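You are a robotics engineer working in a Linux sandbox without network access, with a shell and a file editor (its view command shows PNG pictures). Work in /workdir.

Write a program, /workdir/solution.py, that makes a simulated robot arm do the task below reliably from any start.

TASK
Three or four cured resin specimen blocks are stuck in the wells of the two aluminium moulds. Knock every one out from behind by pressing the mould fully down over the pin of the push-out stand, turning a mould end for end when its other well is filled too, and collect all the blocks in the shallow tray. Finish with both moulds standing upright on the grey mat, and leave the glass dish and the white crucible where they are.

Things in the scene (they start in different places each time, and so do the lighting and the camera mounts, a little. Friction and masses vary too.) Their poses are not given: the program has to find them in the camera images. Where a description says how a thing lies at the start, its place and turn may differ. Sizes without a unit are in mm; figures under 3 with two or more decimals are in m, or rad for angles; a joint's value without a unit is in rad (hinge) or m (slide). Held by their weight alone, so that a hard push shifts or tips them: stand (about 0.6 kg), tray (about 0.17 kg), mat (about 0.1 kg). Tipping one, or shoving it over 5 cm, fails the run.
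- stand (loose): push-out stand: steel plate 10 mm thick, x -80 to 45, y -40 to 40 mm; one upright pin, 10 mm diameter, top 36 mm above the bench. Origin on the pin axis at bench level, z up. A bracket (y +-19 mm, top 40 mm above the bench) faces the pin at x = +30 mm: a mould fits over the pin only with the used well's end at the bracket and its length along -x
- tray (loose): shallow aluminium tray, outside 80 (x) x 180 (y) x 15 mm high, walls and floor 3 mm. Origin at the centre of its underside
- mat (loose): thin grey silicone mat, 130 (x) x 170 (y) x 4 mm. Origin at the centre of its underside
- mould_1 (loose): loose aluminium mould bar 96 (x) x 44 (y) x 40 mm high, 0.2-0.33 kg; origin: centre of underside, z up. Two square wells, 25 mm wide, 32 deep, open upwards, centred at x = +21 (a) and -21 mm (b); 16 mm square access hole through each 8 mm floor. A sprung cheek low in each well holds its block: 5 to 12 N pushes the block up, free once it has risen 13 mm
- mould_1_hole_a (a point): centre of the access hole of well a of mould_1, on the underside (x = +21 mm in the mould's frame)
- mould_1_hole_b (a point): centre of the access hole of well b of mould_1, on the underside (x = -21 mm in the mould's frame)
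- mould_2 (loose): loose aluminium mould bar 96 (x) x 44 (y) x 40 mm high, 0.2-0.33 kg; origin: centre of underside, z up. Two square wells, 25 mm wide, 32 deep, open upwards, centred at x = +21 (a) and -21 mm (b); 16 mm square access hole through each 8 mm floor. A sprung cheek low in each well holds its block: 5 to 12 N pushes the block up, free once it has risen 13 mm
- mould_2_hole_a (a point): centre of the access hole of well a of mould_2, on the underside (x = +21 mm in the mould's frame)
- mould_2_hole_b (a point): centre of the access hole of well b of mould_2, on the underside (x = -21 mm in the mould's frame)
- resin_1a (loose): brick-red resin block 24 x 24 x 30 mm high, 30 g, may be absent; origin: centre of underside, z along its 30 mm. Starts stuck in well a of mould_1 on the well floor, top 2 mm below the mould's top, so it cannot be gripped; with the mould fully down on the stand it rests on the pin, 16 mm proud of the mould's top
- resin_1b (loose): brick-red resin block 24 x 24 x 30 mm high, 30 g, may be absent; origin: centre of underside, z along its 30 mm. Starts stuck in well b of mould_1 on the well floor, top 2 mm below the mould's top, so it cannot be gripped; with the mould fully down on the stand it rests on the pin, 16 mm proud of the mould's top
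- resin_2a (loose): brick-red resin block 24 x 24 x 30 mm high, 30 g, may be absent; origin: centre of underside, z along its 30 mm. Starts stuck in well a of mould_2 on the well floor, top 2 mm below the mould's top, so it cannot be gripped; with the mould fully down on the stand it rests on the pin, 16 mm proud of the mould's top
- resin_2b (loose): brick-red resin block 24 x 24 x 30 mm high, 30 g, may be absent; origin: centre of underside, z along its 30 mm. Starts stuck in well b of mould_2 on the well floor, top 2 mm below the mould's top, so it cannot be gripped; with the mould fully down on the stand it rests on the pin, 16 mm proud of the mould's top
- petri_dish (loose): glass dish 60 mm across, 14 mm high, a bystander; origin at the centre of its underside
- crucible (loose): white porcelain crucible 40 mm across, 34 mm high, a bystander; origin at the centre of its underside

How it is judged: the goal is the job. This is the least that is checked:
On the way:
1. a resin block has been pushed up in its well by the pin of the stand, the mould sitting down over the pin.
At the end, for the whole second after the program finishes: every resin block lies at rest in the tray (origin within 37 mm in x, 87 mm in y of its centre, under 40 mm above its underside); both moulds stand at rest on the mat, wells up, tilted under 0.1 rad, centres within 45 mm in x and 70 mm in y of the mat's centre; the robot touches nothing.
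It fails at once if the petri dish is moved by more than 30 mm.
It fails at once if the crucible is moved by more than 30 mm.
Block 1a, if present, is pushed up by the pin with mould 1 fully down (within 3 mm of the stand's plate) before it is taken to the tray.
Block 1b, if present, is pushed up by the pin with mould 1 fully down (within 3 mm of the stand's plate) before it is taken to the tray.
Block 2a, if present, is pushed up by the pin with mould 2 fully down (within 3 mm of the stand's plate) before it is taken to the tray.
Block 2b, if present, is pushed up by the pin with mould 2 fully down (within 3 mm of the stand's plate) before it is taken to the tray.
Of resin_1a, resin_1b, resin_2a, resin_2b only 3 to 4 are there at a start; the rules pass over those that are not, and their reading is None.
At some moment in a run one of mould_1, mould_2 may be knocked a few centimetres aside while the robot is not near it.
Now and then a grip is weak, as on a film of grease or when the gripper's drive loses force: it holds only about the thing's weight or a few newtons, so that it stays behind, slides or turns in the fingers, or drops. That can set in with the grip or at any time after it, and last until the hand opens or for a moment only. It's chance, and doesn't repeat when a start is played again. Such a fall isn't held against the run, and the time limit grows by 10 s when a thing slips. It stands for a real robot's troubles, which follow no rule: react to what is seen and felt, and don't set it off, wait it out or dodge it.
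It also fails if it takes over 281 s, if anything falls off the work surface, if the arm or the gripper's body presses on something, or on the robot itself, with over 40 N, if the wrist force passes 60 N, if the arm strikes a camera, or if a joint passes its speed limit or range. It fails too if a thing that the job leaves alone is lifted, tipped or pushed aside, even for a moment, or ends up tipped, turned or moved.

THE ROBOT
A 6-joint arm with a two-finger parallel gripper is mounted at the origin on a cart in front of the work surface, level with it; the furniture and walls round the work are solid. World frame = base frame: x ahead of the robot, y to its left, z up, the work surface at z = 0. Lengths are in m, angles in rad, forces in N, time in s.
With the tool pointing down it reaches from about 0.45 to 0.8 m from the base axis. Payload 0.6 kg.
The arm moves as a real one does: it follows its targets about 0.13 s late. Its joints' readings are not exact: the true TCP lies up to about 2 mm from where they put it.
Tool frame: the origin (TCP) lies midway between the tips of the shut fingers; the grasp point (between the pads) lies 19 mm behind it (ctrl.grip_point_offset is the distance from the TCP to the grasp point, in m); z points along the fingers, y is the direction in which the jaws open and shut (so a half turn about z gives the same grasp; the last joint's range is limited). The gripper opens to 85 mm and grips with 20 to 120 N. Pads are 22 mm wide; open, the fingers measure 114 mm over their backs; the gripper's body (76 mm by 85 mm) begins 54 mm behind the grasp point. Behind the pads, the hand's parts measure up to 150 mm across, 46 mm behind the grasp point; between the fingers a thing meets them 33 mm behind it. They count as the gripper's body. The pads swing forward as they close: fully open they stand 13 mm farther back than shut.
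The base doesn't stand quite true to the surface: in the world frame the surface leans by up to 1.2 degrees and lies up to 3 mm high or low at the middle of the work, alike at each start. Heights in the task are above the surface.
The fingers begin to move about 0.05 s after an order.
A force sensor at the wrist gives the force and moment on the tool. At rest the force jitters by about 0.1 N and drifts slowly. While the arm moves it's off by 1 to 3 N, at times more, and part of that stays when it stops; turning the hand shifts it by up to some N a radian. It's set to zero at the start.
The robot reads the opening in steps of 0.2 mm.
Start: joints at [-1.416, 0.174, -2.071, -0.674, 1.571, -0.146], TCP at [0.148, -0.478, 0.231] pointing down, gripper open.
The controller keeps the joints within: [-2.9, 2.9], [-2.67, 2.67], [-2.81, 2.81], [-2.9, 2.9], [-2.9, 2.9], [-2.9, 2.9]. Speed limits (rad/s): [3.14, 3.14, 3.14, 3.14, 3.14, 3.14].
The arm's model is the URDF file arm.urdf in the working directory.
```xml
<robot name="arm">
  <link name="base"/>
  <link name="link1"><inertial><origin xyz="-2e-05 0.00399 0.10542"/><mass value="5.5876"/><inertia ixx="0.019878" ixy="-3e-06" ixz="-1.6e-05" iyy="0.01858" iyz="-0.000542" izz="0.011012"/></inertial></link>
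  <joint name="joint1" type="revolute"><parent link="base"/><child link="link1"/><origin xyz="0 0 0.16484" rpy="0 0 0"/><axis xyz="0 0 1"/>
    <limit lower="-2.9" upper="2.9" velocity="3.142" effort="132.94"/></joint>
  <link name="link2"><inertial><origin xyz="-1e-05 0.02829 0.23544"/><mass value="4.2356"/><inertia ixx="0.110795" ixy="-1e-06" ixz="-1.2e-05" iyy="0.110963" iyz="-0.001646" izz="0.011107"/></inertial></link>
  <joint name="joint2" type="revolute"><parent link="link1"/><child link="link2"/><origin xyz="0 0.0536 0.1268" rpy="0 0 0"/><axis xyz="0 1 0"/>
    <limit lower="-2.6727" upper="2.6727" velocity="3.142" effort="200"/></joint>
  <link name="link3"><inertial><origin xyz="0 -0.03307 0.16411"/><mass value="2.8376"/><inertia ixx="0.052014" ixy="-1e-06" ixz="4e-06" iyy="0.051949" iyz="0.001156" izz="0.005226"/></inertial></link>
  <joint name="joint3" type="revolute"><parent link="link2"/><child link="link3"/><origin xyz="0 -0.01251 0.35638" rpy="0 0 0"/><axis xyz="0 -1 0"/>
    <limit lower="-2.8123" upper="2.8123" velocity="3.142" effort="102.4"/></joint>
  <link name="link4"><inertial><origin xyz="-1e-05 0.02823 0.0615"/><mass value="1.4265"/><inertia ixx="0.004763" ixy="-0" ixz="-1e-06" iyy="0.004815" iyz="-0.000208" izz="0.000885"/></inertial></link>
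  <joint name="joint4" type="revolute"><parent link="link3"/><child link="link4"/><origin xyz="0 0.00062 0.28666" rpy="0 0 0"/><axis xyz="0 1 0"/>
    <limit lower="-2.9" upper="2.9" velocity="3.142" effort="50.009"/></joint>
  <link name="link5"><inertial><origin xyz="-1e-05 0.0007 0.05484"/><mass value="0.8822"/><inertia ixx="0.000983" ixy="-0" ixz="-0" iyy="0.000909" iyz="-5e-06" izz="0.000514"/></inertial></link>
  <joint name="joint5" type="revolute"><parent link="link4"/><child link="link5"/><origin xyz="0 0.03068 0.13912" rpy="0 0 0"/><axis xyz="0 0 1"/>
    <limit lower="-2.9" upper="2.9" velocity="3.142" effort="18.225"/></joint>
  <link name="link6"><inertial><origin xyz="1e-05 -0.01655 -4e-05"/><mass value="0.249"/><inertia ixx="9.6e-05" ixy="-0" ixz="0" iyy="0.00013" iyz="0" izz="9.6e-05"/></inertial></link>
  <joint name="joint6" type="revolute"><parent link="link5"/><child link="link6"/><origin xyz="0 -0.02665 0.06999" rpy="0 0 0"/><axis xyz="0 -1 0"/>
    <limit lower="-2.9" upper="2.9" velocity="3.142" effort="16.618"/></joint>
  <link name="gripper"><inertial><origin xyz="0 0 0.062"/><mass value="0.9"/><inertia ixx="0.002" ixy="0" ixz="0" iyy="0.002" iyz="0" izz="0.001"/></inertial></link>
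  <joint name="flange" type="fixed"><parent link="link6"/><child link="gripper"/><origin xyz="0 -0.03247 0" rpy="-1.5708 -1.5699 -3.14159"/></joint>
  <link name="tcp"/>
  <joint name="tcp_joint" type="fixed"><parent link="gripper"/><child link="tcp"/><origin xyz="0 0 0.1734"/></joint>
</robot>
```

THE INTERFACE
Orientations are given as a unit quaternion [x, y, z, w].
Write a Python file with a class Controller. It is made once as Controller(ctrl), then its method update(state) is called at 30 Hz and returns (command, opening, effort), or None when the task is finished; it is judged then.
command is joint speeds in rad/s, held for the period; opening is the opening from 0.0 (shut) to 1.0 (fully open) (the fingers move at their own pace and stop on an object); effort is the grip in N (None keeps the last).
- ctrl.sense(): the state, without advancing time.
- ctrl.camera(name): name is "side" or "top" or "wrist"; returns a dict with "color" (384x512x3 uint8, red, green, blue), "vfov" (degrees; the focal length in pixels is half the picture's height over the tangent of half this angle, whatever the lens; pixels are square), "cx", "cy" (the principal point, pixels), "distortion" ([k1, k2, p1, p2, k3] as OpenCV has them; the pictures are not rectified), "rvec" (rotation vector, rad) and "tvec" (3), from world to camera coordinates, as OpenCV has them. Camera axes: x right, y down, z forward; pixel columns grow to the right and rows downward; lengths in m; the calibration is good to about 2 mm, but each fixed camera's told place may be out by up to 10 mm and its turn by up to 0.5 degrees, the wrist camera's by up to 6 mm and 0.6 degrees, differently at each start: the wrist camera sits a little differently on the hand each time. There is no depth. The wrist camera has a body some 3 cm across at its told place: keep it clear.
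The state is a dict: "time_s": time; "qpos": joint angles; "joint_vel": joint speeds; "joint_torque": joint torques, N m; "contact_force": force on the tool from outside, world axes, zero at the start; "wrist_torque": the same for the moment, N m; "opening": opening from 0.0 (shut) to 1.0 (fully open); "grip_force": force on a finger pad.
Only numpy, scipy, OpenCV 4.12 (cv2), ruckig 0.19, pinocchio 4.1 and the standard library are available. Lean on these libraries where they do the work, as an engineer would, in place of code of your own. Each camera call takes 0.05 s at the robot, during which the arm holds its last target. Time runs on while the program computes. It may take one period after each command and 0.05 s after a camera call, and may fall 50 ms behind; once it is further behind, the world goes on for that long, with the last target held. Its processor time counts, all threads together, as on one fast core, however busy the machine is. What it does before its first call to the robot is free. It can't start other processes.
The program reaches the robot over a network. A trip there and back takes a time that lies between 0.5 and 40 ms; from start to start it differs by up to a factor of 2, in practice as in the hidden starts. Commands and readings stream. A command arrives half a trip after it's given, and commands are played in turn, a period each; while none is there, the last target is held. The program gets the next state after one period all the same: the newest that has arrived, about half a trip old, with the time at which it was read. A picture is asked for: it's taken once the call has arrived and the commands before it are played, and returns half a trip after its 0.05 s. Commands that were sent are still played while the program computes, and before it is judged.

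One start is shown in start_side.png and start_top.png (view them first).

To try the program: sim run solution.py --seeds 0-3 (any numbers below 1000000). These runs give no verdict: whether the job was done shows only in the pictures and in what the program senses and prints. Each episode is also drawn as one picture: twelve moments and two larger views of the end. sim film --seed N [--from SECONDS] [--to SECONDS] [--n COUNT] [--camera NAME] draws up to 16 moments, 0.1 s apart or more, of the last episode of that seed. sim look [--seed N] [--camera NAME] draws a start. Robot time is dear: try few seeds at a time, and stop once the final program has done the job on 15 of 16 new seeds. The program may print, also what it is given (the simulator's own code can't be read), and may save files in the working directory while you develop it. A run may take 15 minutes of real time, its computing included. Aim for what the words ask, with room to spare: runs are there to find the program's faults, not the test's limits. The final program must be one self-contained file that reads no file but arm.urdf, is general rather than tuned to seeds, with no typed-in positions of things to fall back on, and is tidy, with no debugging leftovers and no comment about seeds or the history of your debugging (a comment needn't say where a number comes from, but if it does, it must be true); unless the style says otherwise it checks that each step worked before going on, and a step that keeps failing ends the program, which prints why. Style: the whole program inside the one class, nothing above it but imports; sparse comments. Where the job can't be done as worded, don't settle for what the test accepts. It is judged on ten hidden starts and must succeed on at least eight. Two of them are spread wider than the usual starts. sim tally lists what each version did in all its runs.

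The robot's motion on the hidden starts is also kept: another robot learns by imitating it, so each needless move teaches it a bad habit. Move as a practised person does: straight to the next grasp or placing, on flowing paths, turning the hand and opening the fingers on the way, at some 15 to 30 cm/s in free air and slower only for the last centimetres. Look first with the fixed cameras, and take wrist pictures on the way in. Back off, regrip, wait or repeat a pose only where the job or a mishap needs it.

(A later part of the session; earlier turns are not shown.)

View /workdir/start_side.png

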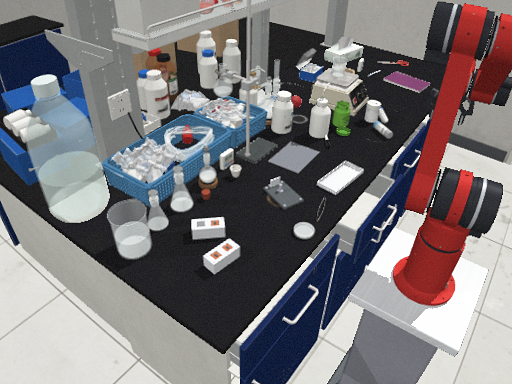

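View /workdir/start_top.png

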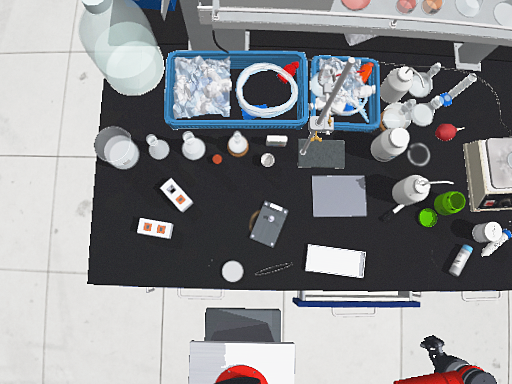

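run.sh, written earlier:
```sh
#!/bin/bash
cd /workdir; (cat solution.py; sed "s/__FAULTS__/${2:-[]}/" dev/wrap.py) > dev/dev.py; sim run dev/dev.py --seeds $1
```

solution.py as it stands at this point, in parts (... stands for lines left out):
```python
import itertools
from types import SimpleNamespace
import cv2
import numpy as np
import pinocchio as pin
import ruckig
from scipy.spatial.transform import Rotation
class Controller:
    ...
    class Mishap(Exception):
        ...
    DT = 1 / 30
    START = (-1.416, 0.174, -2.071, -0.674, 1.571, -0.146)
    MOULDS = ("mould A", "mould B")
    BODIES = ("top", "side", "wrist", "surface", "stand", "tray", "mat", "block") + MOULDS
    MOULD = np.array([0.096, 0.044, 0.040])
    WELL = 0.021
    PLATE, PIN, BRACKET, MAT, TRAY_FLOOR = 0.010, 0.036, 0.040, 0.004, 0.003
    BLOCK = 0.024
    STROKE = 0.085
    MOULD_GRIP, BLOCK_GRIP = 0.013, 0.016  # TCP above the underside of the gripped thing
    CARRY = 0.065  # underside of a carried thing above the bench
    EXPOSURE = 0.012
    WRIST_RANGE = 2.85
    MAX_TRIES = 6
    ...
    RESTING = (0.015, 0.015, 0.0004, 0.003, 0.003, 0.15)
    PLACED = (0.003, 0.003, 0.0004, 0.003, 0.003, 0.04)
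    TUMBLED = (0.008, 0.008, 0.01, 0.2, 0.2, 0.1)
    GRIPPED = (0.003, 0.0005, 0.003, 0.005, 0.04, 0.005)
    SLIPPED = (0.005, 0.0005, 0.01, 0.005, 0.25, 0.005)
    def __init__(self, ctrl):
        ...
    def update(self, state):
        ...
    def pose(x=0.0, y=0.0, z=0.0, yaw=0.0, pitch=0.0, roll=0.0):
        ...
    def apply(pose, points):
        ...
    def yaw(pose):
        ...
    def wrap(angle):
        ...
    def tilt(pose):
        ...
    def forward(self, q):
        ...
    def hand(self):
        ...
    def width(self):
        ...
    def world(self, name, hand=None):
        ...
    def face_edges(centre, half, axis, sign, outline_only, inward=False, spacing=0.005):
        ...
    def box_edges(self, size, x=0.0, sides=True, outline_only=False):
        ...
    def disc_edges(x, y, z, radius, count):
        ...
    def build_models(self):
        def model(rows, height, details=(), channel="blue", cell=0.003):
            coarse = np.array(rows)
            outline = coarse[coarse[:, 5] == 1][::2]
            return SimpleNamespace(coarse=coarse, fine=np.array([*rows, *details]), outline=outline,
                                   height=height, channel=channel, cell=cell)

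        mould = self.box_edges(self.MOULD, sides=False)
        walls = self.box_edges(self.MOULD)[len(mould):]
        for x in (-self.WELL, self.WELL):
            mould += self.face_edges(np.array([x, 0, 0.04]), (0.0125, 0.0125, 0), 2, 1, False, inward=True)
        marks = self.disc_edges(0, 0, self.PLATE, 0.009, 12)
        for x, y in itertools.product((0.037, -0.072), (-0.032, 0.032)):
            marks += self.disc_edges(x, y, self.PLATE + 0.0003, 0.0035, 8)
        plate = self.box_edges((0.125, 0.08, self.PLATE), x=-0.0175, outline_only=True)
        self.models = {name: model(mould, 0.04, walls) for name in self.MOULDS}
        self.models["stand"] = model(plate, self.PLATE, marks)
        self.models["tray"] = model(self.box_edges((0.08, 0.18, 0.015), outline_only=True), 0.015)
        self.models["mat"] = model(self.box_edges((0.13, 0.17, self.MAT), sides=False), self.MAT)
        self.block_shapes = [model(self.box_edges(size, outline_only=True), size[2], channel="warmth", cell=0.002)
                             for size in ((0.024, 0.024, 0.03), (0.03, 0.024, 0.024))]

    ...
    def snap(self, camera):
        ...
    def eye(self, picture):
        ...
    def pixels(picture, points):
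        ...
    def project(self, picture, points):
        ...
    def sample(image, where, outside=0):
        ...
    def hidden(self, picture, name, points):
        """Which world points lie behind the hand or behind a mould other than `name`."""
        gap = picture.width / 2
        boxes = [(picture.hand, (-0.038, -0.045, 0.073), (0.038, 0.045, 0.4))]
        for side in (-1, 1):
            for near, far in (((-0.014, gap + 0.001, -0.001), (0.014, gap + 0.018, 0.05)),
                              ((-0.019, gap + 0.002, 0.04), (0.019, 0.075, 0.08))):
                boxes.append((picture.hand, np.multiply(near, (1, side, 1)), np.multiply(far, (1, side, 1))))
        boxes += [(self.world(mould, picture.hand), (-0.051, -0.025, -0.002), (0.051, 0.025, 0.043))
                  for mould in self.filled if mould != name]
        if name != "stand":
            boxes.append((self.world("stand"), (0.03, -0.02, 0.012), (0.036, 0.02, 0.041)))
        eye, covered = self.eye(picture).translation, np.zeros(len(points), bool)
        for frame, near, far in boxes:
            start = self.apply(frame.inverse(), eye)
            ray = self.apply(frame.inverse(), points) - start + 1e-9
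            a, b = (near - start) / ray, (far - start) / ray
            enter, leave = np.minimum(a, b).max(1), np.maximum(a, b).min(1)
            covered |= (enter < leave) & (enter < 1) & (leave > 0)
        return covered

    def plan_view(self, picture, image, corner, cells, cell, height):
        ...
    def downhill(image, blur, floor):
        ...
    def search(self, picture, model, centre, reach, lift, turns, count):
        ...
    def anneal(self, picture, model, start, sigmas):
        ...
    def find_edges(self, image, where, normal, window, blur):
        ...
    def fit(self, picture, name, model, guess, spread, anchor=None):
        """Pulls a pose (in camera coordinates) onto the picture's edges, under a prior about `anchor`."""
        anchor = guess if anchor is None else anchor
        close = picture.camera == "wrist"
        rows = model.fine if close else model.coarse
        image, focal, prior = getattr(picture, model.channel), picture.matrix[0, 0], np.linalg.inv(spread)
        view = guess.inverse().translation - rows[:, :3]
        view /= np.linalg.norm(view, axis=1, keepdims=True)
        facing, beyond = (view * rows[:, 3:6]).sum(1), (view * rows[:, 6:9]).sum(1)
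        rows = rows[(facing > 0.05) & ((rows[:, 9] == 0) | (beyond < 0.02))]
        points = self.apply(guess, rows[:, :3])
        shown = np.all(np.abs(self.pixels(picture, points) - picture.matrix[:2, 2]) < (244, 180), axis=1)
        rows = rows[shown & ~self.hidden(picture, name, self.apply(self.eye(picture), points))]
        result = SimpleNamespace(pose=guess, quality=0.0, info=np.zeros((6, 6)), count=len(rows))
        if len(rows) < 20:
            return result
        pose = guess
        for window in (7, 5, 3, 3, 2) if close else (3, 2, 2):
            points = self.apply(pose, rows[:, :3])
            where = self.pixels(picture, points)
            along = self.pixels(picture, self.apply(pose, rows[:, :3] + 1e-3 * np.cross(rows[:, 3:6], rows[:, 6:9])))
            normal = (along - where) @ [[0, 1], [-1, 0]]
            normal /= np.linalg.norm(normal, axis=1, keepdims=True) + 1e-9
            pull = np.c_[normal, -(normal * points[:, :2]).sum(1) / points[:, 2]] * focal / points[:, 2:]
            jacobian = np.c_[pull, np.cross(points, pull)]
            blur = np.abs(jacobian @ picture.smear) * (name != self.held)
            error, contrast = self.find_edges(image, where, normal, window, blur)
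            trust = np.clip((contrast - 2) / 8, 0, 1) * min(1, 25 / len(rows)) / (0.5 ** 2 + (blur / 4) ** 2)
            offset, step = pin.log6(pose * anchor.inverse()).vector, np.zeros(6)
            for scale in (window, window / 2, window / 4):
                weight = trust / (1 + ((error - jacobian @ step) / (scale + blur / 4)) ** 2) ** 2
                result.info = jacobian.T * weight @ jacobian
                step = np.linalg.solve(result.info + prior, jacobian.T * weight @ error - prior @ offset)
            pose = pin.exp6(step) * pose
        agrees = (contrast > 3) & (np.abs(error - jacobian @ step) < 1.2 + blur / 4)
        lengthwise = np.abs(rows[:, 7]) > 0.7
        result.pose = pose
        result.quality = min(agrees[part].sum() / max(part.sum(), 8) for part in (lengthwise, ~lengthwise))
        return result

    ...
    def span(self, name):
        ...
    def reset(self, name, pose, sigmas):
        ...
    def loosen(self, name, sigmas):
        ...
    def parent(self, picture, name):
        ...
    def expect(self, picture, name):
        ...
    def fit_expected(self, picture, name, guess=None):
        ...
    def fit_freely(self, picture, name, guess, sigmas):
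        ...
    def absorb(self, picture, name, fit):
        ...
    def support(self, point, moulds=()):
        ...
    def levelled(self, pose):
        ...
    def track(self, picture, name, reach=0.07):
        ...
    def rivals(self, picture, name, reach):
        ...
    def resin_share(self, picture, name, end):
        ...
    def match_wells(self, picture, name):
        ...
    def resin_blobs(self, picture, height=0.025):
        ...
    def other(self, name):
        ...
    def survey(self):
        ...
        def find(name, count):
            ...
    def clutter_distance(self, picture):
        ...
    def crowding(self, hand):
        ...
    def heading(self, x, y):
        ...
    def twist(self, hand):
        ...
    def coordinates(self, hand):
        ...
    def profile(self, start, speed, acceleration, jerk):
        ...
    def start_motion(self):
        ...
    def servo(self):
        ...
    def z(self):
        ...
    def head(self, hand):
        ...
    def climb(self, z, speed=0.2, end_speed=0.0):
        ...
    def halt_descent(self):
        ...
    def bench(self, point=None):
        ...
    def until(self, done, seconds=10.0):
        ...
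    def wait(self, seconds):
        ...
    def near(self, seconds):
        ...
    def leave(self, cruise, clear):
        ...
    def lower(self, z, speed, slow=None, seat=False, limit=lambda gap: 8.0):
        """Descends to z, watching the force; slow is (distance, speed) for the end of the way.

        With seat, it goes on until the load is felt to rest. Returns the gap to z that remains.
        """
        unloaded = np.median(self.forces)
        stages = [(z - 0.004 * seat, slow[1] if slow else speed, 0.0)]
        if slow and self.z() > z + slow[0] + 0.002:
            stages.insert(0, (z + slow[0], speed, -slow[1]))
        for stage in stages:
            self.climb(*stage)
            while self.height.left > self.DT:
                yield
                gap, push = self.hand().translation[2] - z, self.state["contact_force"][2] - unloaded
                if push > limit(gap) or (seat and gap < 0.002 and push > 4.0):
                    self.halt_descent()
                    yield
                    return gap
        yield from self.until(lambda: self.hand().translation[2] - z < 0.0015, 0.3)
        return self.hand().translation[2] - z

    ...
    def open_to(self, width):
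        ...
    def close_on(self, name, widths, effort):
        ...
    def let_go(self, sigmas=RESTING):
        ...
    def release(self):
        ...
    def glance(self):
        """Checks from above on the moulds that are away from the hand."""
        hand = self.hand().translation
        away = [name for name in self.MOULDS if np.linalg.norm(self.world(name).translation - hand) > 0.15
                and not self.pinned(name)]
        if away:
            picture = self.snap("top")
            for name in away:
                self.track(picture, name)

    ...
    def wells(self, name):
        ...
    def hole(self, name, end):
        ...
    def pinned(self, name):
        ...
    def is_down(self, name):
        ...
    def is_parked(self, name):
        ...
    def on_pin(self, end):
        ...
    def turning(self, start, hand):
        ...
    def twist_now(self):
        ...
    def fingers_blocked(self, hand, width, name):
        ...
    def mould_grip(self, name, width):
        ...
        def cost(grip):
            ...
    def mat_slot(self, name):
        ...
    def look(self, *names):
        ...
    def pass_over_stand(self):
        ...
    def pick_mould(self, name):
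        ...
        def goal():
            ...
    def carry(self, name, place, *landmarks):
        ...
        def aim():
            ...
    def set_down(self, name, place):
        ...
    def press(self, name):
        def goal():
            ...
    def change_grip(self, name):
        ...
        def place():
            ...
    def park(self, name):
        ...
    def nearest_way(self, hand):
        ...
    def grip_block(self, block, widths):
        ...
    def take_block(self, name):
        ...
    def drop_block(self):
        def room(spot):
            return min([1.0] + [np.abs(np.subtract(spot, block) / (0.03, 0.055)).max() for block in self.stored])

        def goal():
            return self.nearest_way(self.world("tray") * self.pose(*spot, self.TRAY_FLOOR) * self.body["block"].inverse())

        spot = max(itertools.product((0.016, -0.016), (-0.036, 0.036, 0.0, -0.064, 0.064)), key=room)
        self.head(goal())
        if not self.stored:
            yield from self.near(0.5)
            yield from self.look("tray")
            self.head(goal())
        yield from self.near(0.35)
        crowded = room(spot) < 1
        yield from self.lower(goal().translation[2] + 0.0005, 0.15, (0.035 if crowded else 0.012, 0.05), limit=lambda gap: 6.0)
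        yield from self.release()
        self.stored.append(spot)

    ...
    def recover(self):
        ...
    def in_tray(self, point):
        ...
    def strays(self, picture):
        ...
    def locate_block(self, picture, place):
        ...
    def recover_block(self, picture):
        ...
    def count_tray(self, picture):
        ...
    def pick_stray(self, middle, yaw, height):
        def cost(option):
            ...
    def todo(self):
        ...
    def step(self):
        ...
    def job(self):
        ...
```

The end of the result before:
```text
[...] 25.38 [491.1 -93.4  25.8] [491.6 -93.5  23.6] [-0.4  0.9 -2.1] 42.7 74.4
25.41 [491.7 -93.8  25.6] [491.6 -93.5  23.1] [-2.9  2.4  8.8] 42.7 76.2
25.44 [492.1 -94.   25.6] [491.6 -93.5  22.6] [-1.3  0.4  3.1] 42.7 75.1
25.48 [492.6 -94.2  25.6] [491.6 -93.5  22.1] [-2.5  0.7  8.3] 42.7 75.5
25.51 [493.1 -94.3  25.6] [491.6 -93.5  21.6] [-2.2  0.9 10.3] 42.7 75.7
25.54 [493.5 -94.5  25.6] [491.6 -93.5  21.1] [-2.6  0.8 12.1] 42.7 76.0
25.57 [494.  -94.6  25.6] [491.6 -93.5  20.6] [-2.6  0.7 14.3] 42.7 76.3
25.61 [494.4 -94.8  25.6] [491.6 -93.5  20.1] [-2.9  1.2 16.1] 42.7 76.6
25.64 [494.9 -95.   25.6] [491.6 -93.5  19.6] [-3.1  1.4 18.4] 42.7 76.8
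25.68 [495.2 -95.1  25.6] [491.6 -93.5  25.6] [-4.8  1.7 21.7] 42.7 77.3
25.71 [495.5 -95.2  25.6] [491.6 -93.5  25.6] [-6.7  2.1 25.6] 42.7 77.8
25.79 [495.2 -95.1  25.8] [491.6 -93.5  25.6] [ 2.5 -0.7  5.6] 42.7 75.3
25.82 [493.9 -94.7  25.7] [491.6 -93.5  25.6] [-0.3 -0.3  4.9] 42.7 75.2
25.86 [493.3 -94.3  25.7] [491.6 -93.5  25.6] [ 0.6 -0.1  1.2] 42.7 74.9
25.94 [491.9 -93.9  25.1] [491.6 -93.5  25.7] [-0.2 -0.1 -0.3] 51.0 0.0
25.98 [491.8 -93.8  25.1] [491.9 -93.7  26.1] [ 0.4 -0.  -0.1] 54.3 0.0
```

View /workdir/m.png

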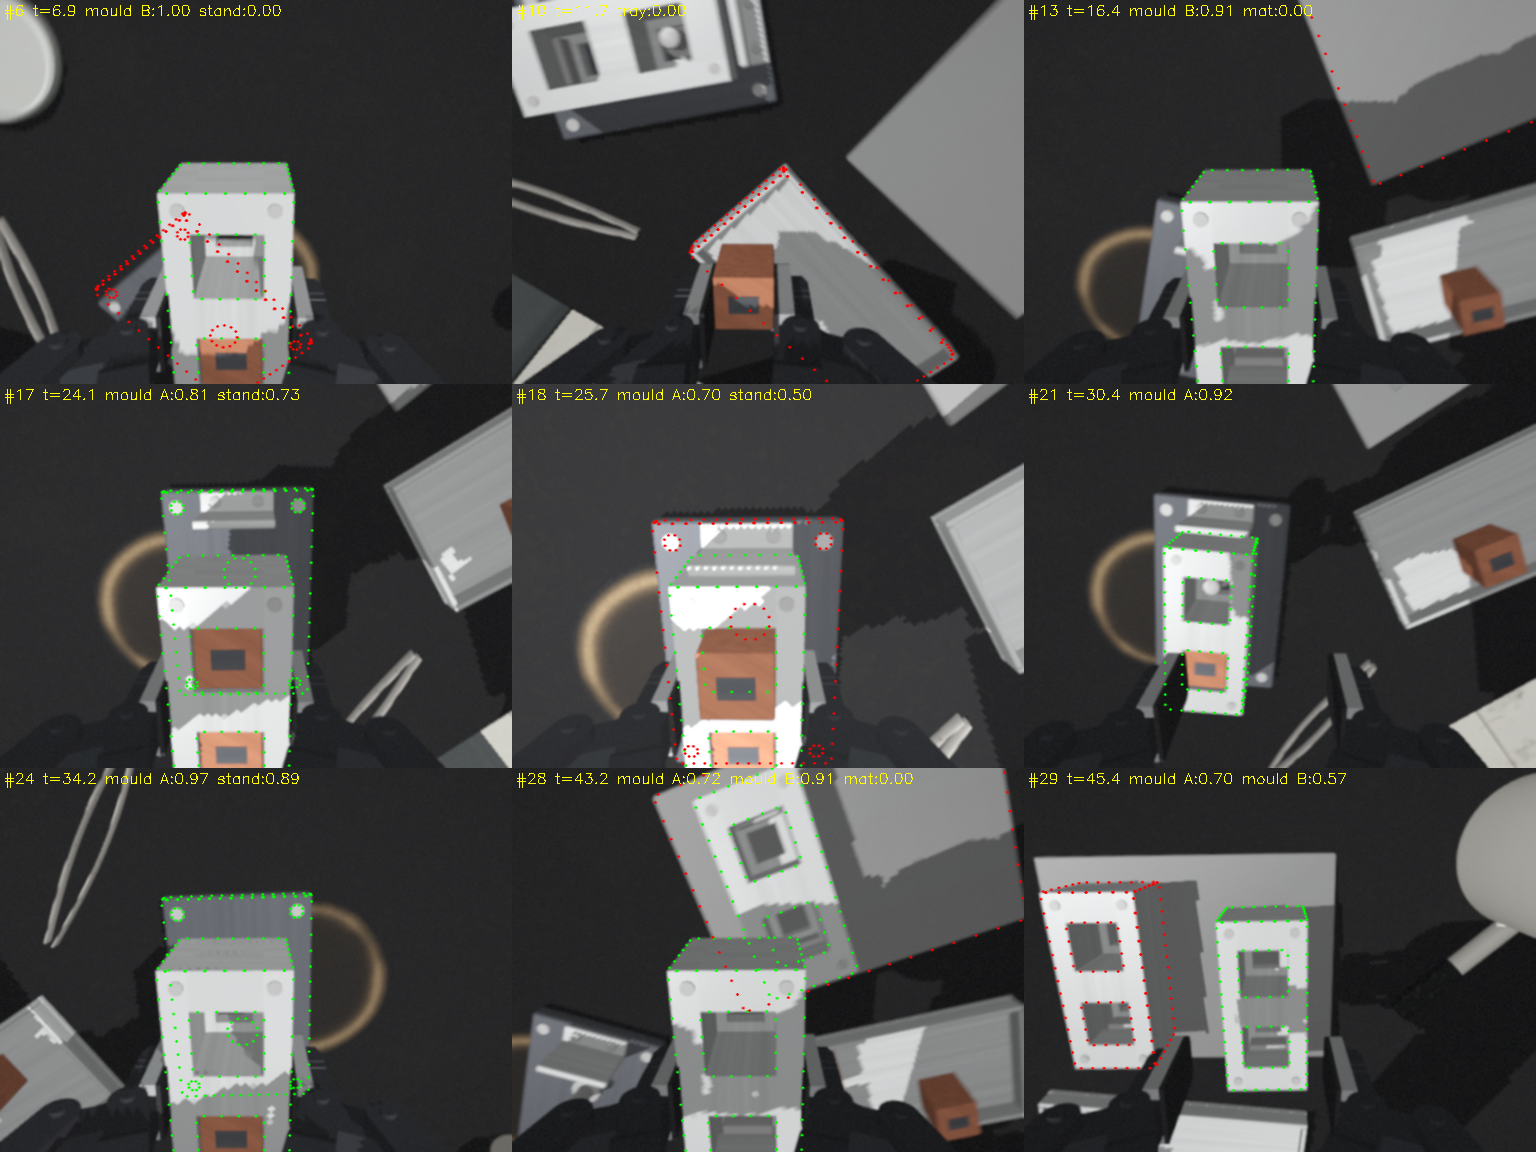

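```bash
cd /workdir; cat > dev/calib.py <<'E'
import pickle,sys,numpy as np,cv2
src=open('/workdir/solution.py').read().replace("        result.pose = pose\n","        result.pose = pose; result.rows=rows; result.err=error-jacobian@step; result.top=contrast; result.J=jacobian;result.blur=blur\n")
exec(src);np.set_printoptions(precision=2,suppress=True,linewidth=200)
class C:
    def camera(s,n):return s.r
data=[]
for tag in sys.argv[1:]:
  raws,trace,fits=pickle.load(open(f'/workdir/data/run_{tag}.pkl','rb'))
  c=C();k=Controller(c);_,c.r,k.state=raws[2];k.snap('wrist')
  for i,name,T,q,ok,(b,cov,held,filled) in fits:
    if name!='stand' or raws[i][0]!='wrist' or not ok:continue
    n,c.r,k.state=raws[i];p=k.snap(n);k.body={a:pin.SE3(v) for a,v in b.items()};k.cov=cov;k.held=held;k.filled=filled
    r=k.fit_freely(p,name,pin.SE3(T),(.003,.003,.005,0.001,.001,.02))
    if not hasattr(r,'rows'):continue
    R=r.rows;Jp=r.J[:,:3]@r.pose.rotation/1e3  # px per mm
    top=R[:,5]==1;scr=top&(R[:,9]==0)&(np.abs(R[:,1])>.02);col=top&(R[:,9]==0)&(np.abs(R[:,1])<.02)&(np.abs(R[:,0])<.02)
    rad=(Jp*R[:,6:9]).sum(1)
    B=np.c_[scr*(R[:,0]>0)*Jp[:,0],scr*(R[:,0]<0)*Jp[:,0],scr*np.sign(R[:,1])*Jp[:,1],scr*rad,col*rad,col*Jp[:,0],(R[:,9]==1)&~top]
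    w=(r.top>5)*(np.abs(r.err)<2)/(1+r.blur/3)*~((R[:,9]==1)&(R[:,0]>.04)&(np.abs(R[:,1])<.022))
    A=np.c_[Jp,r.J@r.pose.action[:,5]]*w[:,None];Pj=np.eye(len(R))-A@np.linalg.pinv(A)
    data.append((Pj@(B*w[:,None]),Pj@(r.err*w)));print(tag,i,r.quality,np.std(data[-1][1]).round(2))
B=np.vstack([d[0] for d in data]);e=np.concatenate([d[1] for d in data])
x=np.linalg.lstsq(B,e,rcond=None)[0];print('front x, rear x, y, radius, collar r, collar x, sidepx',x,np.std(e),np.std(e-B@x),np.sqrt(np.diag(np.linalg.inv(B.T@B)))*np.std(e))
E
python dev/calib.py 1903 1810 1743
```

```text
1903 3 0.8541666666666666 0.29
1903 7 0.9047619047619048 0.37
1903 8 0.75 0.63
1903 16 1.0 0.28
1903 17 0.7272727272727273 0.44
1903 23 0.6923076923076923 0.42
1903 24 0.9259259259259259 0.42
1903 25 0.6785714285714286 0.67
1810 4 0.8666666666666667 0.31
1810 10 1.0 0.3
1810 11 0.6818181818181818 0.47
1743 4 0.8333333333333334 0.29
1743 8 0.8928571428571429 0.34
1743 9 0.6428571428571429 0.67
front x, rear x, y, radius, collar r, collar x, sidepx [ 0.18 -0.14  0.64 -0.01 -0.11  0.16 -0.04] 0.4274746887502832 0.3082334554356175 [0.09 0.06 0.03 0.02 0.08 0.12 0.12]
```

```bash
cd /workdir; cat > dev/ed.py <<'E'
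s=open('/workdir/solution.py').read()
def rep(a,b,n=1):
    global s
    assert a in s,a
    s=s.replace(a,b) if n==0 else s.replace(a,b,n)
def between(a,b,new):
    global s
    i=s.index(a);j=s.index(b,i) if b else len(s);s=s[:i]+new+s[j:]
def save(): open('/workdir/solution.py','w').write(s)
E
python - <<'E'
exec(open('/workdir/dev/ed.py').read())
rep("(-0.032, 0.032)):","(-0.0325, 0.0325)):")
rep('''x=-0.0175, outline_only=True)
''','''x=-0.0175, outline_only=True)
        plate = [row for row in plate if row[0] < 0.044 or abs(row[1]) > 0.021]  # the bracket's foot masks the rest
''')
rep('''        def model(rows, height, details=(), channel="blue", cell=0.003):''','''        def model(rows, height, details=(), channel="blue", cell=0.003, faint_walls=False):''')
rep("height=height, channel=channel, cell=cell)","height=height, channel=channel, cell=cell, faint_walls=faint_walls)")
rep("model(mould, 0.04, walls)","model(mould, 0.04, walls, faint_walls=True)")
rep('''        lengthwise = np.abs(rows[:, 7]) > 0.7
''','''        counted = agrees | (rows[:, 5] == 1) | (not model.faint_walls)
        lengthwise = np.abs(rows[:, 7]) > 0.7
''')
rep("agrees[part].sum() / max(part.sum(), 8)","agrees[part].sum() / max(counted[part].sum(), 8)")
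rep('''        eye, covered =''','''        if name in self.filled and self.filled[name].get(self.pinned(name)):
            boxes.append((self.world("stand"), (-0.015, -0.015, 0.04), (0.015, 0.015, 0.067)))
        eye, covered =''')
rep('''        unloaded = np.median(self.forces)
''','''        unloaded, gaps = np.median(self.forces), [np.inf] * 2
''')
rep('''                if push > limit(gap) or (seat and gap < 0.002 and push > 4.0):
''','''                gaps.append(gap)
                if push > limit(gap) or (seat and gap < 0.005 and push > 4.0 and gaps[-3] - gap < 0.0004):
''')
rep('''        if not self.stored:
            yield from self.near(0.5)
            yield from self.look("tray")
            self.head(goal())
''','')
rep('''        away = [name for name in self.MOULDS if np.linalg.norm(self.world(name).translation - hand) > 0.15
                and not self.pinned(name)]
        if away:
            picture = self.snap("top")
            for name in away:
                self.track(picture, name)
''','''        away = [name for name in (*self.MOULDS, "tray") if np.linalg.norm(self.world(name).translation - hand) > 0.15
                and not (name in self.MOULDS and self.pinned(name))]
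        if away:
            picture = self.snap("top")
            for name in away:
                self.track(picture, name)
''')
rep("Checks from above on the moulds that are away from the hand.","Checks from above on the moulds and the tray, where they are away from the hand.")
save()
E
cat > dev/logs.sh <<'E'
#!/bin/bash
for t in "$@"; do echo "== $t"; grep -E '!!| -- |none|lower|on mat|surface|wrist \[|change_grip' data/log_$t.txt | grep -v 'lower gap [01]\..* Fz [0-4]\.' ; done
E
chmod +x dev/logs.sh; dev/run.sh 10-13 | tee out.txt; dev/logs.sh $(grep -o 'tag [0-9]*' out.txt | cut -c5-)
```

```text
seed 10: ran (22.08 s, 0.47 s of it while the program computed)
  peaks (forces smoothed over 0.04 s; joint_speed as a share of its limit): {'wrist_N': 27.68, 'joint_speed': 0.63}
  printed:
    9.1 s: the fingers missed block
    11.6 s: the fingers met something on the way down to the block
    13.8 s: the fingers met something on the way down to the block
    16.1 s: the fingers met something on the way down to the block
    18.4 s: the fingers met something on the way down to the block
    Stopped: the fingers met something on the way down to the block
    tag 2009 collected 0 slow [(0.0, 204), (10.0, 159), (12.4, 161), (14.7, 161), (17.0, 141), (19.3, 152)]
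      9.14 !!MISHAP the fingers missed block
     11.61 !!MISHAP the fingers met something on the way down to the block
     12.44       !!reset mould A [549.  89.  10.] [ 0. -0.  1.]
     13.81 !!MISHAP the fingers met something on the way down to the block
     16.10 !!MISHAP the fingers met something on the way down to the block
     18.38 !!MISHAP the fingers met something on the way down to the block
     20.68 !!MISHAP the fingers met something on the way down to the block
seed 11: ran (21.13 s, 0.42 s of it while the program computed)
  peaks (forces smoothed over 0.04 s; joint_speed as a share of its limit): {'wrist_N': 20.7, 'joint_speed': 0.64}
  printed:
    8.4 s: the fingers missed block
    10.9 s: the fingers met something on the way down to the block
    13.1 s: the fingers met something on the way down to the block
    15.3 s: the fingers met something on the way down to the block
    17.5 s: the fingers met something on the way down to the block
    Stopped: the fingers met something on the way down to the block
    tag 2011 collected 0 slow [(0.0, 204), (9.3, 158), (11.7, 154), (13.9, 138), (16.2, 152), (18.4, 146)]
      8.41 !!MISHAP the fingers missed block
     10.90 !!MISHAP the fingers met something on the way down to the block
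     13.05 !!MISHAP the fingers met something on the way down to the block
     15.27 !!MISHAP the fingers met something on the way down to the block
     17.50 !!MISHAP the fingers met something on the way down to the block
     19.73 !!MISHAP the fingers met something on the way down to the block
seed 12: ran (67.98 s, 0.07 s of it while the program computed)
  peaks (forces smoothed over 0.04 s; joint_speed as a share of its limit): {'wrist_N': 31.62, 'joint_speed': 0.64}
  printed:
    9.1 s: mould B did not go fully down
    13.0 s: mould B did not go fully down
    17.0 s: mould B did not go fully down
    21.0 s: mould B did not go fully down
    41.0 s: mould A did not go fully down
    45.8 s: mould A did not go fully down
    50.6 s: mould A did not go fully down
    55.3 s: mould A did not go fully down
    60.1 s: mould A did not go fully down
    Stopped: mould A did not go fully down
    tag 2013 collected 1 slow [(0.0, 203)]
      9.07       !!reset mould B [561. -32.  14.] [   0.   -0. -157.]
      9.07 !!MISHAP mould B did not go fully down
     13.00       !!reset mould B [564. -32.  17.] [   0.    2. -157.]
     13.00 !!MISHAP mould B did not go fully down
     16.90       !!reset mould A [591. 425.   0.] [ 0. -0. 72.]
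     16.98       !!reset mould B [567. -32.  17.] [   0.    1. -156.]
     16.98 !!MISHAP mould B did not go fully down
     21.04       !!reset mould B [571. -32.  17.] [   0.    1. -156.]
     21.04 !!MISHAP mould B did not go fully down
     38.77       !!reset stand [592. -27.   0.] [ 0. -0. 26.]
     39.38       !!reset stand [589. -24.   0.] [ 0. -0. 24.]
     40.98       !!reset mould A [571. -33.  14.] [-0.  0. 24.]
     40.98 !!MISHAP mould A did not go fully down
     45.77       !!reset mould A [570. -33.  14.] [-0.  1. 24.]
     45.77 !!MISHAP mould A did not go fully down
     50.41       !!reset stand [590. -24.   0.] [ 0. -0. 24.]
     50.57       !!reset mould A [571. -33.  14.] [-0.  1. 24.]
     50.57 !!MISHAP mould A did not go fully down
     55.12       !!reset stand [590. -24.   0.] [ 0. -0. 24.]
     55.27       !!reset mould A [571. -32.  14.] [-0.  1. 24.]
     55.27 !!MISHAP mould A did not go fully down
     59.91       !!reset stand [590. -24.   0.] [ 0. -0. 24.]
     60.06       !!reset mould A [571. -33.  14.] [-0.  1. 24.]
     60.06 !!MISHAP mould A did not go fully down
     66.58       !!reset mould A [572. -33.  14.] [-0.  1. 24.]
     66.58 !!MISHAP mould A did not go fully down
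seed 13: ran (79.68 s, 0.07 s of it while the program computed)
  peaks (forces smoothed over 0.04 s; joint_speed as a share of its limit): {'wrist_N': 11.22, 'joint_speed': 0.64}
  printed:
    tag 2018 collected 4 slow [(0.0, 196), (75.7, 85)]
     52.87       !!reset mould B [ 630. -119.    0.] [ 0.  0. -3.]
seed 10 drawn, picture: /workdir/pics/film_11_10.png
seed 11 drawn, picture: /workdir/pics/film_11_11.png
seed 12 drawn, picture: /workdir/pics/film_11_12.png
seed 13 drawn, picture: /workdir/pics/film_11_13.png
4 run
== 2009
  6.22       #6 wrist stand none q=0.00 n=15
  8.13    lower gap 2.3 Fz 13.7 Fxy 9.0 xyerr [ 0.6 -0.2]
  9.14 !!MISHAP the fingers missed block
 11.61    lower gap 45.8 Fz 14.8 Fxy 2.8 xyerr [4.8 1.5]
 11.61 !!MISHAP the fingers met something on the way down to the block
 12.44       #11 wrist mould A -- q=0.33 n=98  
 12.44       !!reset mould A [549.  89.  10.] [ 0. -0.  1.]
 13.81    lower gap 32.6 Fz 28.9 Fxy 8.3 xyerr [4.9 0.1]
 13.81 !!MISHAP the fingers met something on the way down to the block
 16.10    lower gap 32.4 Fz 27.3 Fxy 11.0 xyerr [ 2.6 -0.1]
 16.10 !!MISHAP the fingers met something on the way down to the block
 18.38    lower gap 32.4 Fz 25.9 Fxy 9.8 xyerr [ 2.6 -0. ]
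 18.38 !!MISHAP the fingers met something on the way down to the block
 20.68    lower gap 32.4 Fz 26.0 Fxy 11.0 xyerr [ 2.6 -0. ]
 20.68 !!MISHAP the fingers met something on the way down to the block
 20.68 wrist [ 2.8 -6.3 -0.9] [ 0.14 -0.03  0.3 ]
 20.68 surface [ 0.  -0.1  3.6] [0.78 0.5  0.01]
 20.68 mould A on mat [-79. 200.  10.]
 20.68 mould B on mat [-107.  525.    0.]
== 2011
  7.44    lower gap 1.8 Fz 6.5 Fxy 3.1 xyerr [ 0.4 -0.4]
  8.41 !!MISHAP the fingers missed block
 10.90    lower gap 47.4 Fz 14.7 Fxy 2.3 xyerr [ 4.9 -0.6]
 10.90 !!MISHAP the fingers met something on the way down to the block
 13.05    lower gap 32.8 Fz 22.3 Fxy 3.8 xyerr [ 3.1 -0.7]
 13.05 !!MISHAP the fingers met something on the way down to the block
 15.27    lower gap 32.8 Fz 23.9 Fxy 5.1 xyerr [ 3.3 -0.8]
 15.27 !!MISHAP the fingers met something on the way down to the block
 17.50    lower gap 32.7 Fz 27.6 Fxy 7.2 xyerr [ 3.1 -0.9]
 17.50 !!MISHAP the fingers met something on the way down to the block
 19.73    lower gap 32.6 Fz 25.8 Fxy 9.1 xyerr [ 3.  -0.9]
 19.73 !!MISHAP the fingers met something on the way down to the block
 19.73 wrist [-1.6 -3.7  0.1] [ 0.5  -0.59  0.64]
 19.73 surface [ 0.  -0.  -0.2] [ 0.68  0.07 -0.  ]
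 19.73 mould A on mat [-38. 488.   0.]
 19.73 mould B on mat [-40. 235.  11.]
== 2013
  8.84    lower gap 3.6 Fz 12.5 Fxy 3.9 xyerr [ 1.2 -0.4]
  9.07       !!reset mould B [561. -32.  14.] [   0.   -0. -157.]
  9.07 !!MISHAP mould B did not go fully down
 12.77    lower gap 7.1 Fz 31.5 Fxy 6.5 xyerr [ 5.2 -2.1]
 13.00       !!reset mould B [564. -32.  17.] [   0.    2. -157.]
 13.00 !!MISHAP mould B did not go fully down
 16.75    lower gap 7.0 Fz 29.2 Fxy 6.1 xyerr [ 4.7 -1.8]
 16.90       #19 top mould A -- q=0.00 n=74  
 16.90       !!reset mould A [591. 425.   0.] [ 0. -0. 72.]
 16.98       !!reset mould B [567. -32.  17.] [   0.    1. -156.]
 16.98 !!MISHAP mould B did not go fully down
 20.81    lower gap 7.0 Fz 29.3 Fxy 5.7 xyerr [ 5.  -1.8]
 21.04       !!reset mould B [571. -32.  17.] [   0.    1. -156.]
 21.04 !!MISHAP mould B did not go fully down
 26.69    lower gap 4.5 Fz 14.2 Fxy 3.4 xyerr [ 2.7 -2.8]
 31.22       #28 wrist mat none q=0.00 n=17
 32.58    lower gap 4.4 Fz 4.6 Fxy 2.9 xyerr [ 1.8 -0.8]
 32.62       #29 top tray -- q=0.58 n=64  
 38.77       #31 wrist stand -- q=0.50 n=38  
 38.77       !!reset stand [592. -27.   0.] [ 0. -0. 26.]
 39.38       #32 wrist stand -- q=0.89 n=49  
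 39.38       !!reset stand [589. -24.   0.] [ 0. -0. 24.]
 40.75    lower gap 4.2 Fz 6.9 Fxy 3.1 xyerr [ 1.2 -0.6]
 40.98       !!reset mould A [571. -33.  14.] [-0.  0. 24.]
 40.98 !!MISHAP mould A did not go fully down
 45.01       #37 wrist stand -- q=0.36 n=50  
 45.54    lower gap 3.9 Fz 11.1 Fxy 1.8 xyerr [ 1.6 -0. ]
 45.62       #38 wrist stand -- q=0.36 n=48  
 45.77       !!reset mould A [570. -33.  14.] [-0.  1. 24.]
 45.77 !!MISHAP mould A did not go fully down
 49.76       #42 wrist stand -- q=0.36 n=48  
 50.33    lower gap 4.5 Fz 11.6 Fxy 0.7 xyerr [1.6 0.1]
 50.41       #43 wrist stand -- q=0.36 n=48  
 50.41       !!reset stand [590. -24.   0.] [ 0. -0. 24.]
 50.57       !!reset mould A [571. -33.  14.] [-0.  1. 24.]
 50.57 !!MISHAP mould A did not go fully down
 54.43       #48 wrist stand -- q=0.36 n=52  
 55.03    lower gap 4.3 Fz 11.8 Fxy 1.1 xyerr [1.6 0.3]
 55.12       #49 wrist stand -- q=0.27 n=48  
 55.12       !!reset stand [590. -24.   0.] [ 0. -0. 24.]
 55.27       !!reset mould A [571. -32.  14.] [-0.  1. 24.]
 55.27 !!MISHAP mould A did not go fully down
 59.29       #53 wrist stand -- q=0.36 n=48  
 59.83    lower gap 4.1 Fz 10.5 Fxy 0.9 xyerr [ 1.5 -0.3]
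 59.91       #54 wrist stand -- q=0.32 n=48  
 59.91       !!reset stand [590. -24.   0.] [ 0. -0. 24.]
 60.06       !!reset mould A [571. -33.  14.] [-0.  1. 24.]
 60.06 !!MISHAP mould A did not go fully down
 66.34    lower gap 4.0 Fz 5.1 Fxy 1.6 xyerr [ 2.1 -0.7]
 66.42       #59 wrist stand -- q=0.36 n=48  
 66.58       !!reset mould A [572. -33.  14.] [-0.  1. 24.]
 66.58 !!MISHAP mould A did not go fully down
 66.58 wrist [-1.1  4.8 -1.1] [0.33 0.08 0.37]
 66.58 surface [-0.  -0.1  7.7] [0.85 0.06 0.  ]
 66.58 mould A on mat [-36. 178.  14.]
 66.58 mould B on mat [ 1. 42.  4.]
== 2018
  8.68    lower gap 2.4 Fz 4.4 Fxy 2.8 xyerr [ 0.4 -0.3]
 12.75    lower gap 1.9 Fz 10.3 Fxy 3.4 xyerr [ 0.5 -1.4]
 16.39 >> change_grip mould B
 18.61    lower gap 2.6 Fz 8.1 Fxy 1.5 xyerr [ 2.  -0.7]
 25.69    lower gap 2.2 Fz 10.1 Fxy 5.4 xyerr [ 0.5 -0.4]
 34.15       #22 wrist mat none q=0.00 n=13
 35.65    lower gap 2.3 Fz 8.3 Fxy 2.7 xyerr [ 2.2 -1.3]
 42.79    lower gap 2.2 Fz 7.2 Fxy 3.2 xyerr [ 0.4 -0.4]
 46.83    lower gap 1.7 Fz 7.8 Fxy 3.9 xyerr [ 0.3 -1.4]
 50.61 >> change_grip mould A
 52.83    lower gap 2.5 Fz 10.7 Fxy 2.1 xyerr [ 2.4 -0.9]
 52.87       #33 top mould B -- q=0.00 n=74  
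 52.87       !!reset mould B [ 630. -119.    0.] [ 0.  0. -3.]
 60.17    lower gap 2.3 Fz 12.3 Fxy 7.7 xyerr [ 0.5 -0.4]
 70.16    lower gap 2.4 Fz 7.2 Fxy 2.5 xyerr [ 2.  -1.5]
 70.19       #42 top tray -- q=0.53 n=46  
 77.24    lower gap 2.0 Fz 6.0 Fxy 2.2 xyerr [ 2.  -1.1]
 78.28 wrist [-2.4 -1.9  4.5] [-0.05 -0.62  0.78]
 78.28 surface [ 0.  -0.1  4.9] [0.57 0.34 0.01]
 78.28 mould A on mat [  3. -33.   4.]
 78.28 mould B on mat [ 1. 43.  4.]
```

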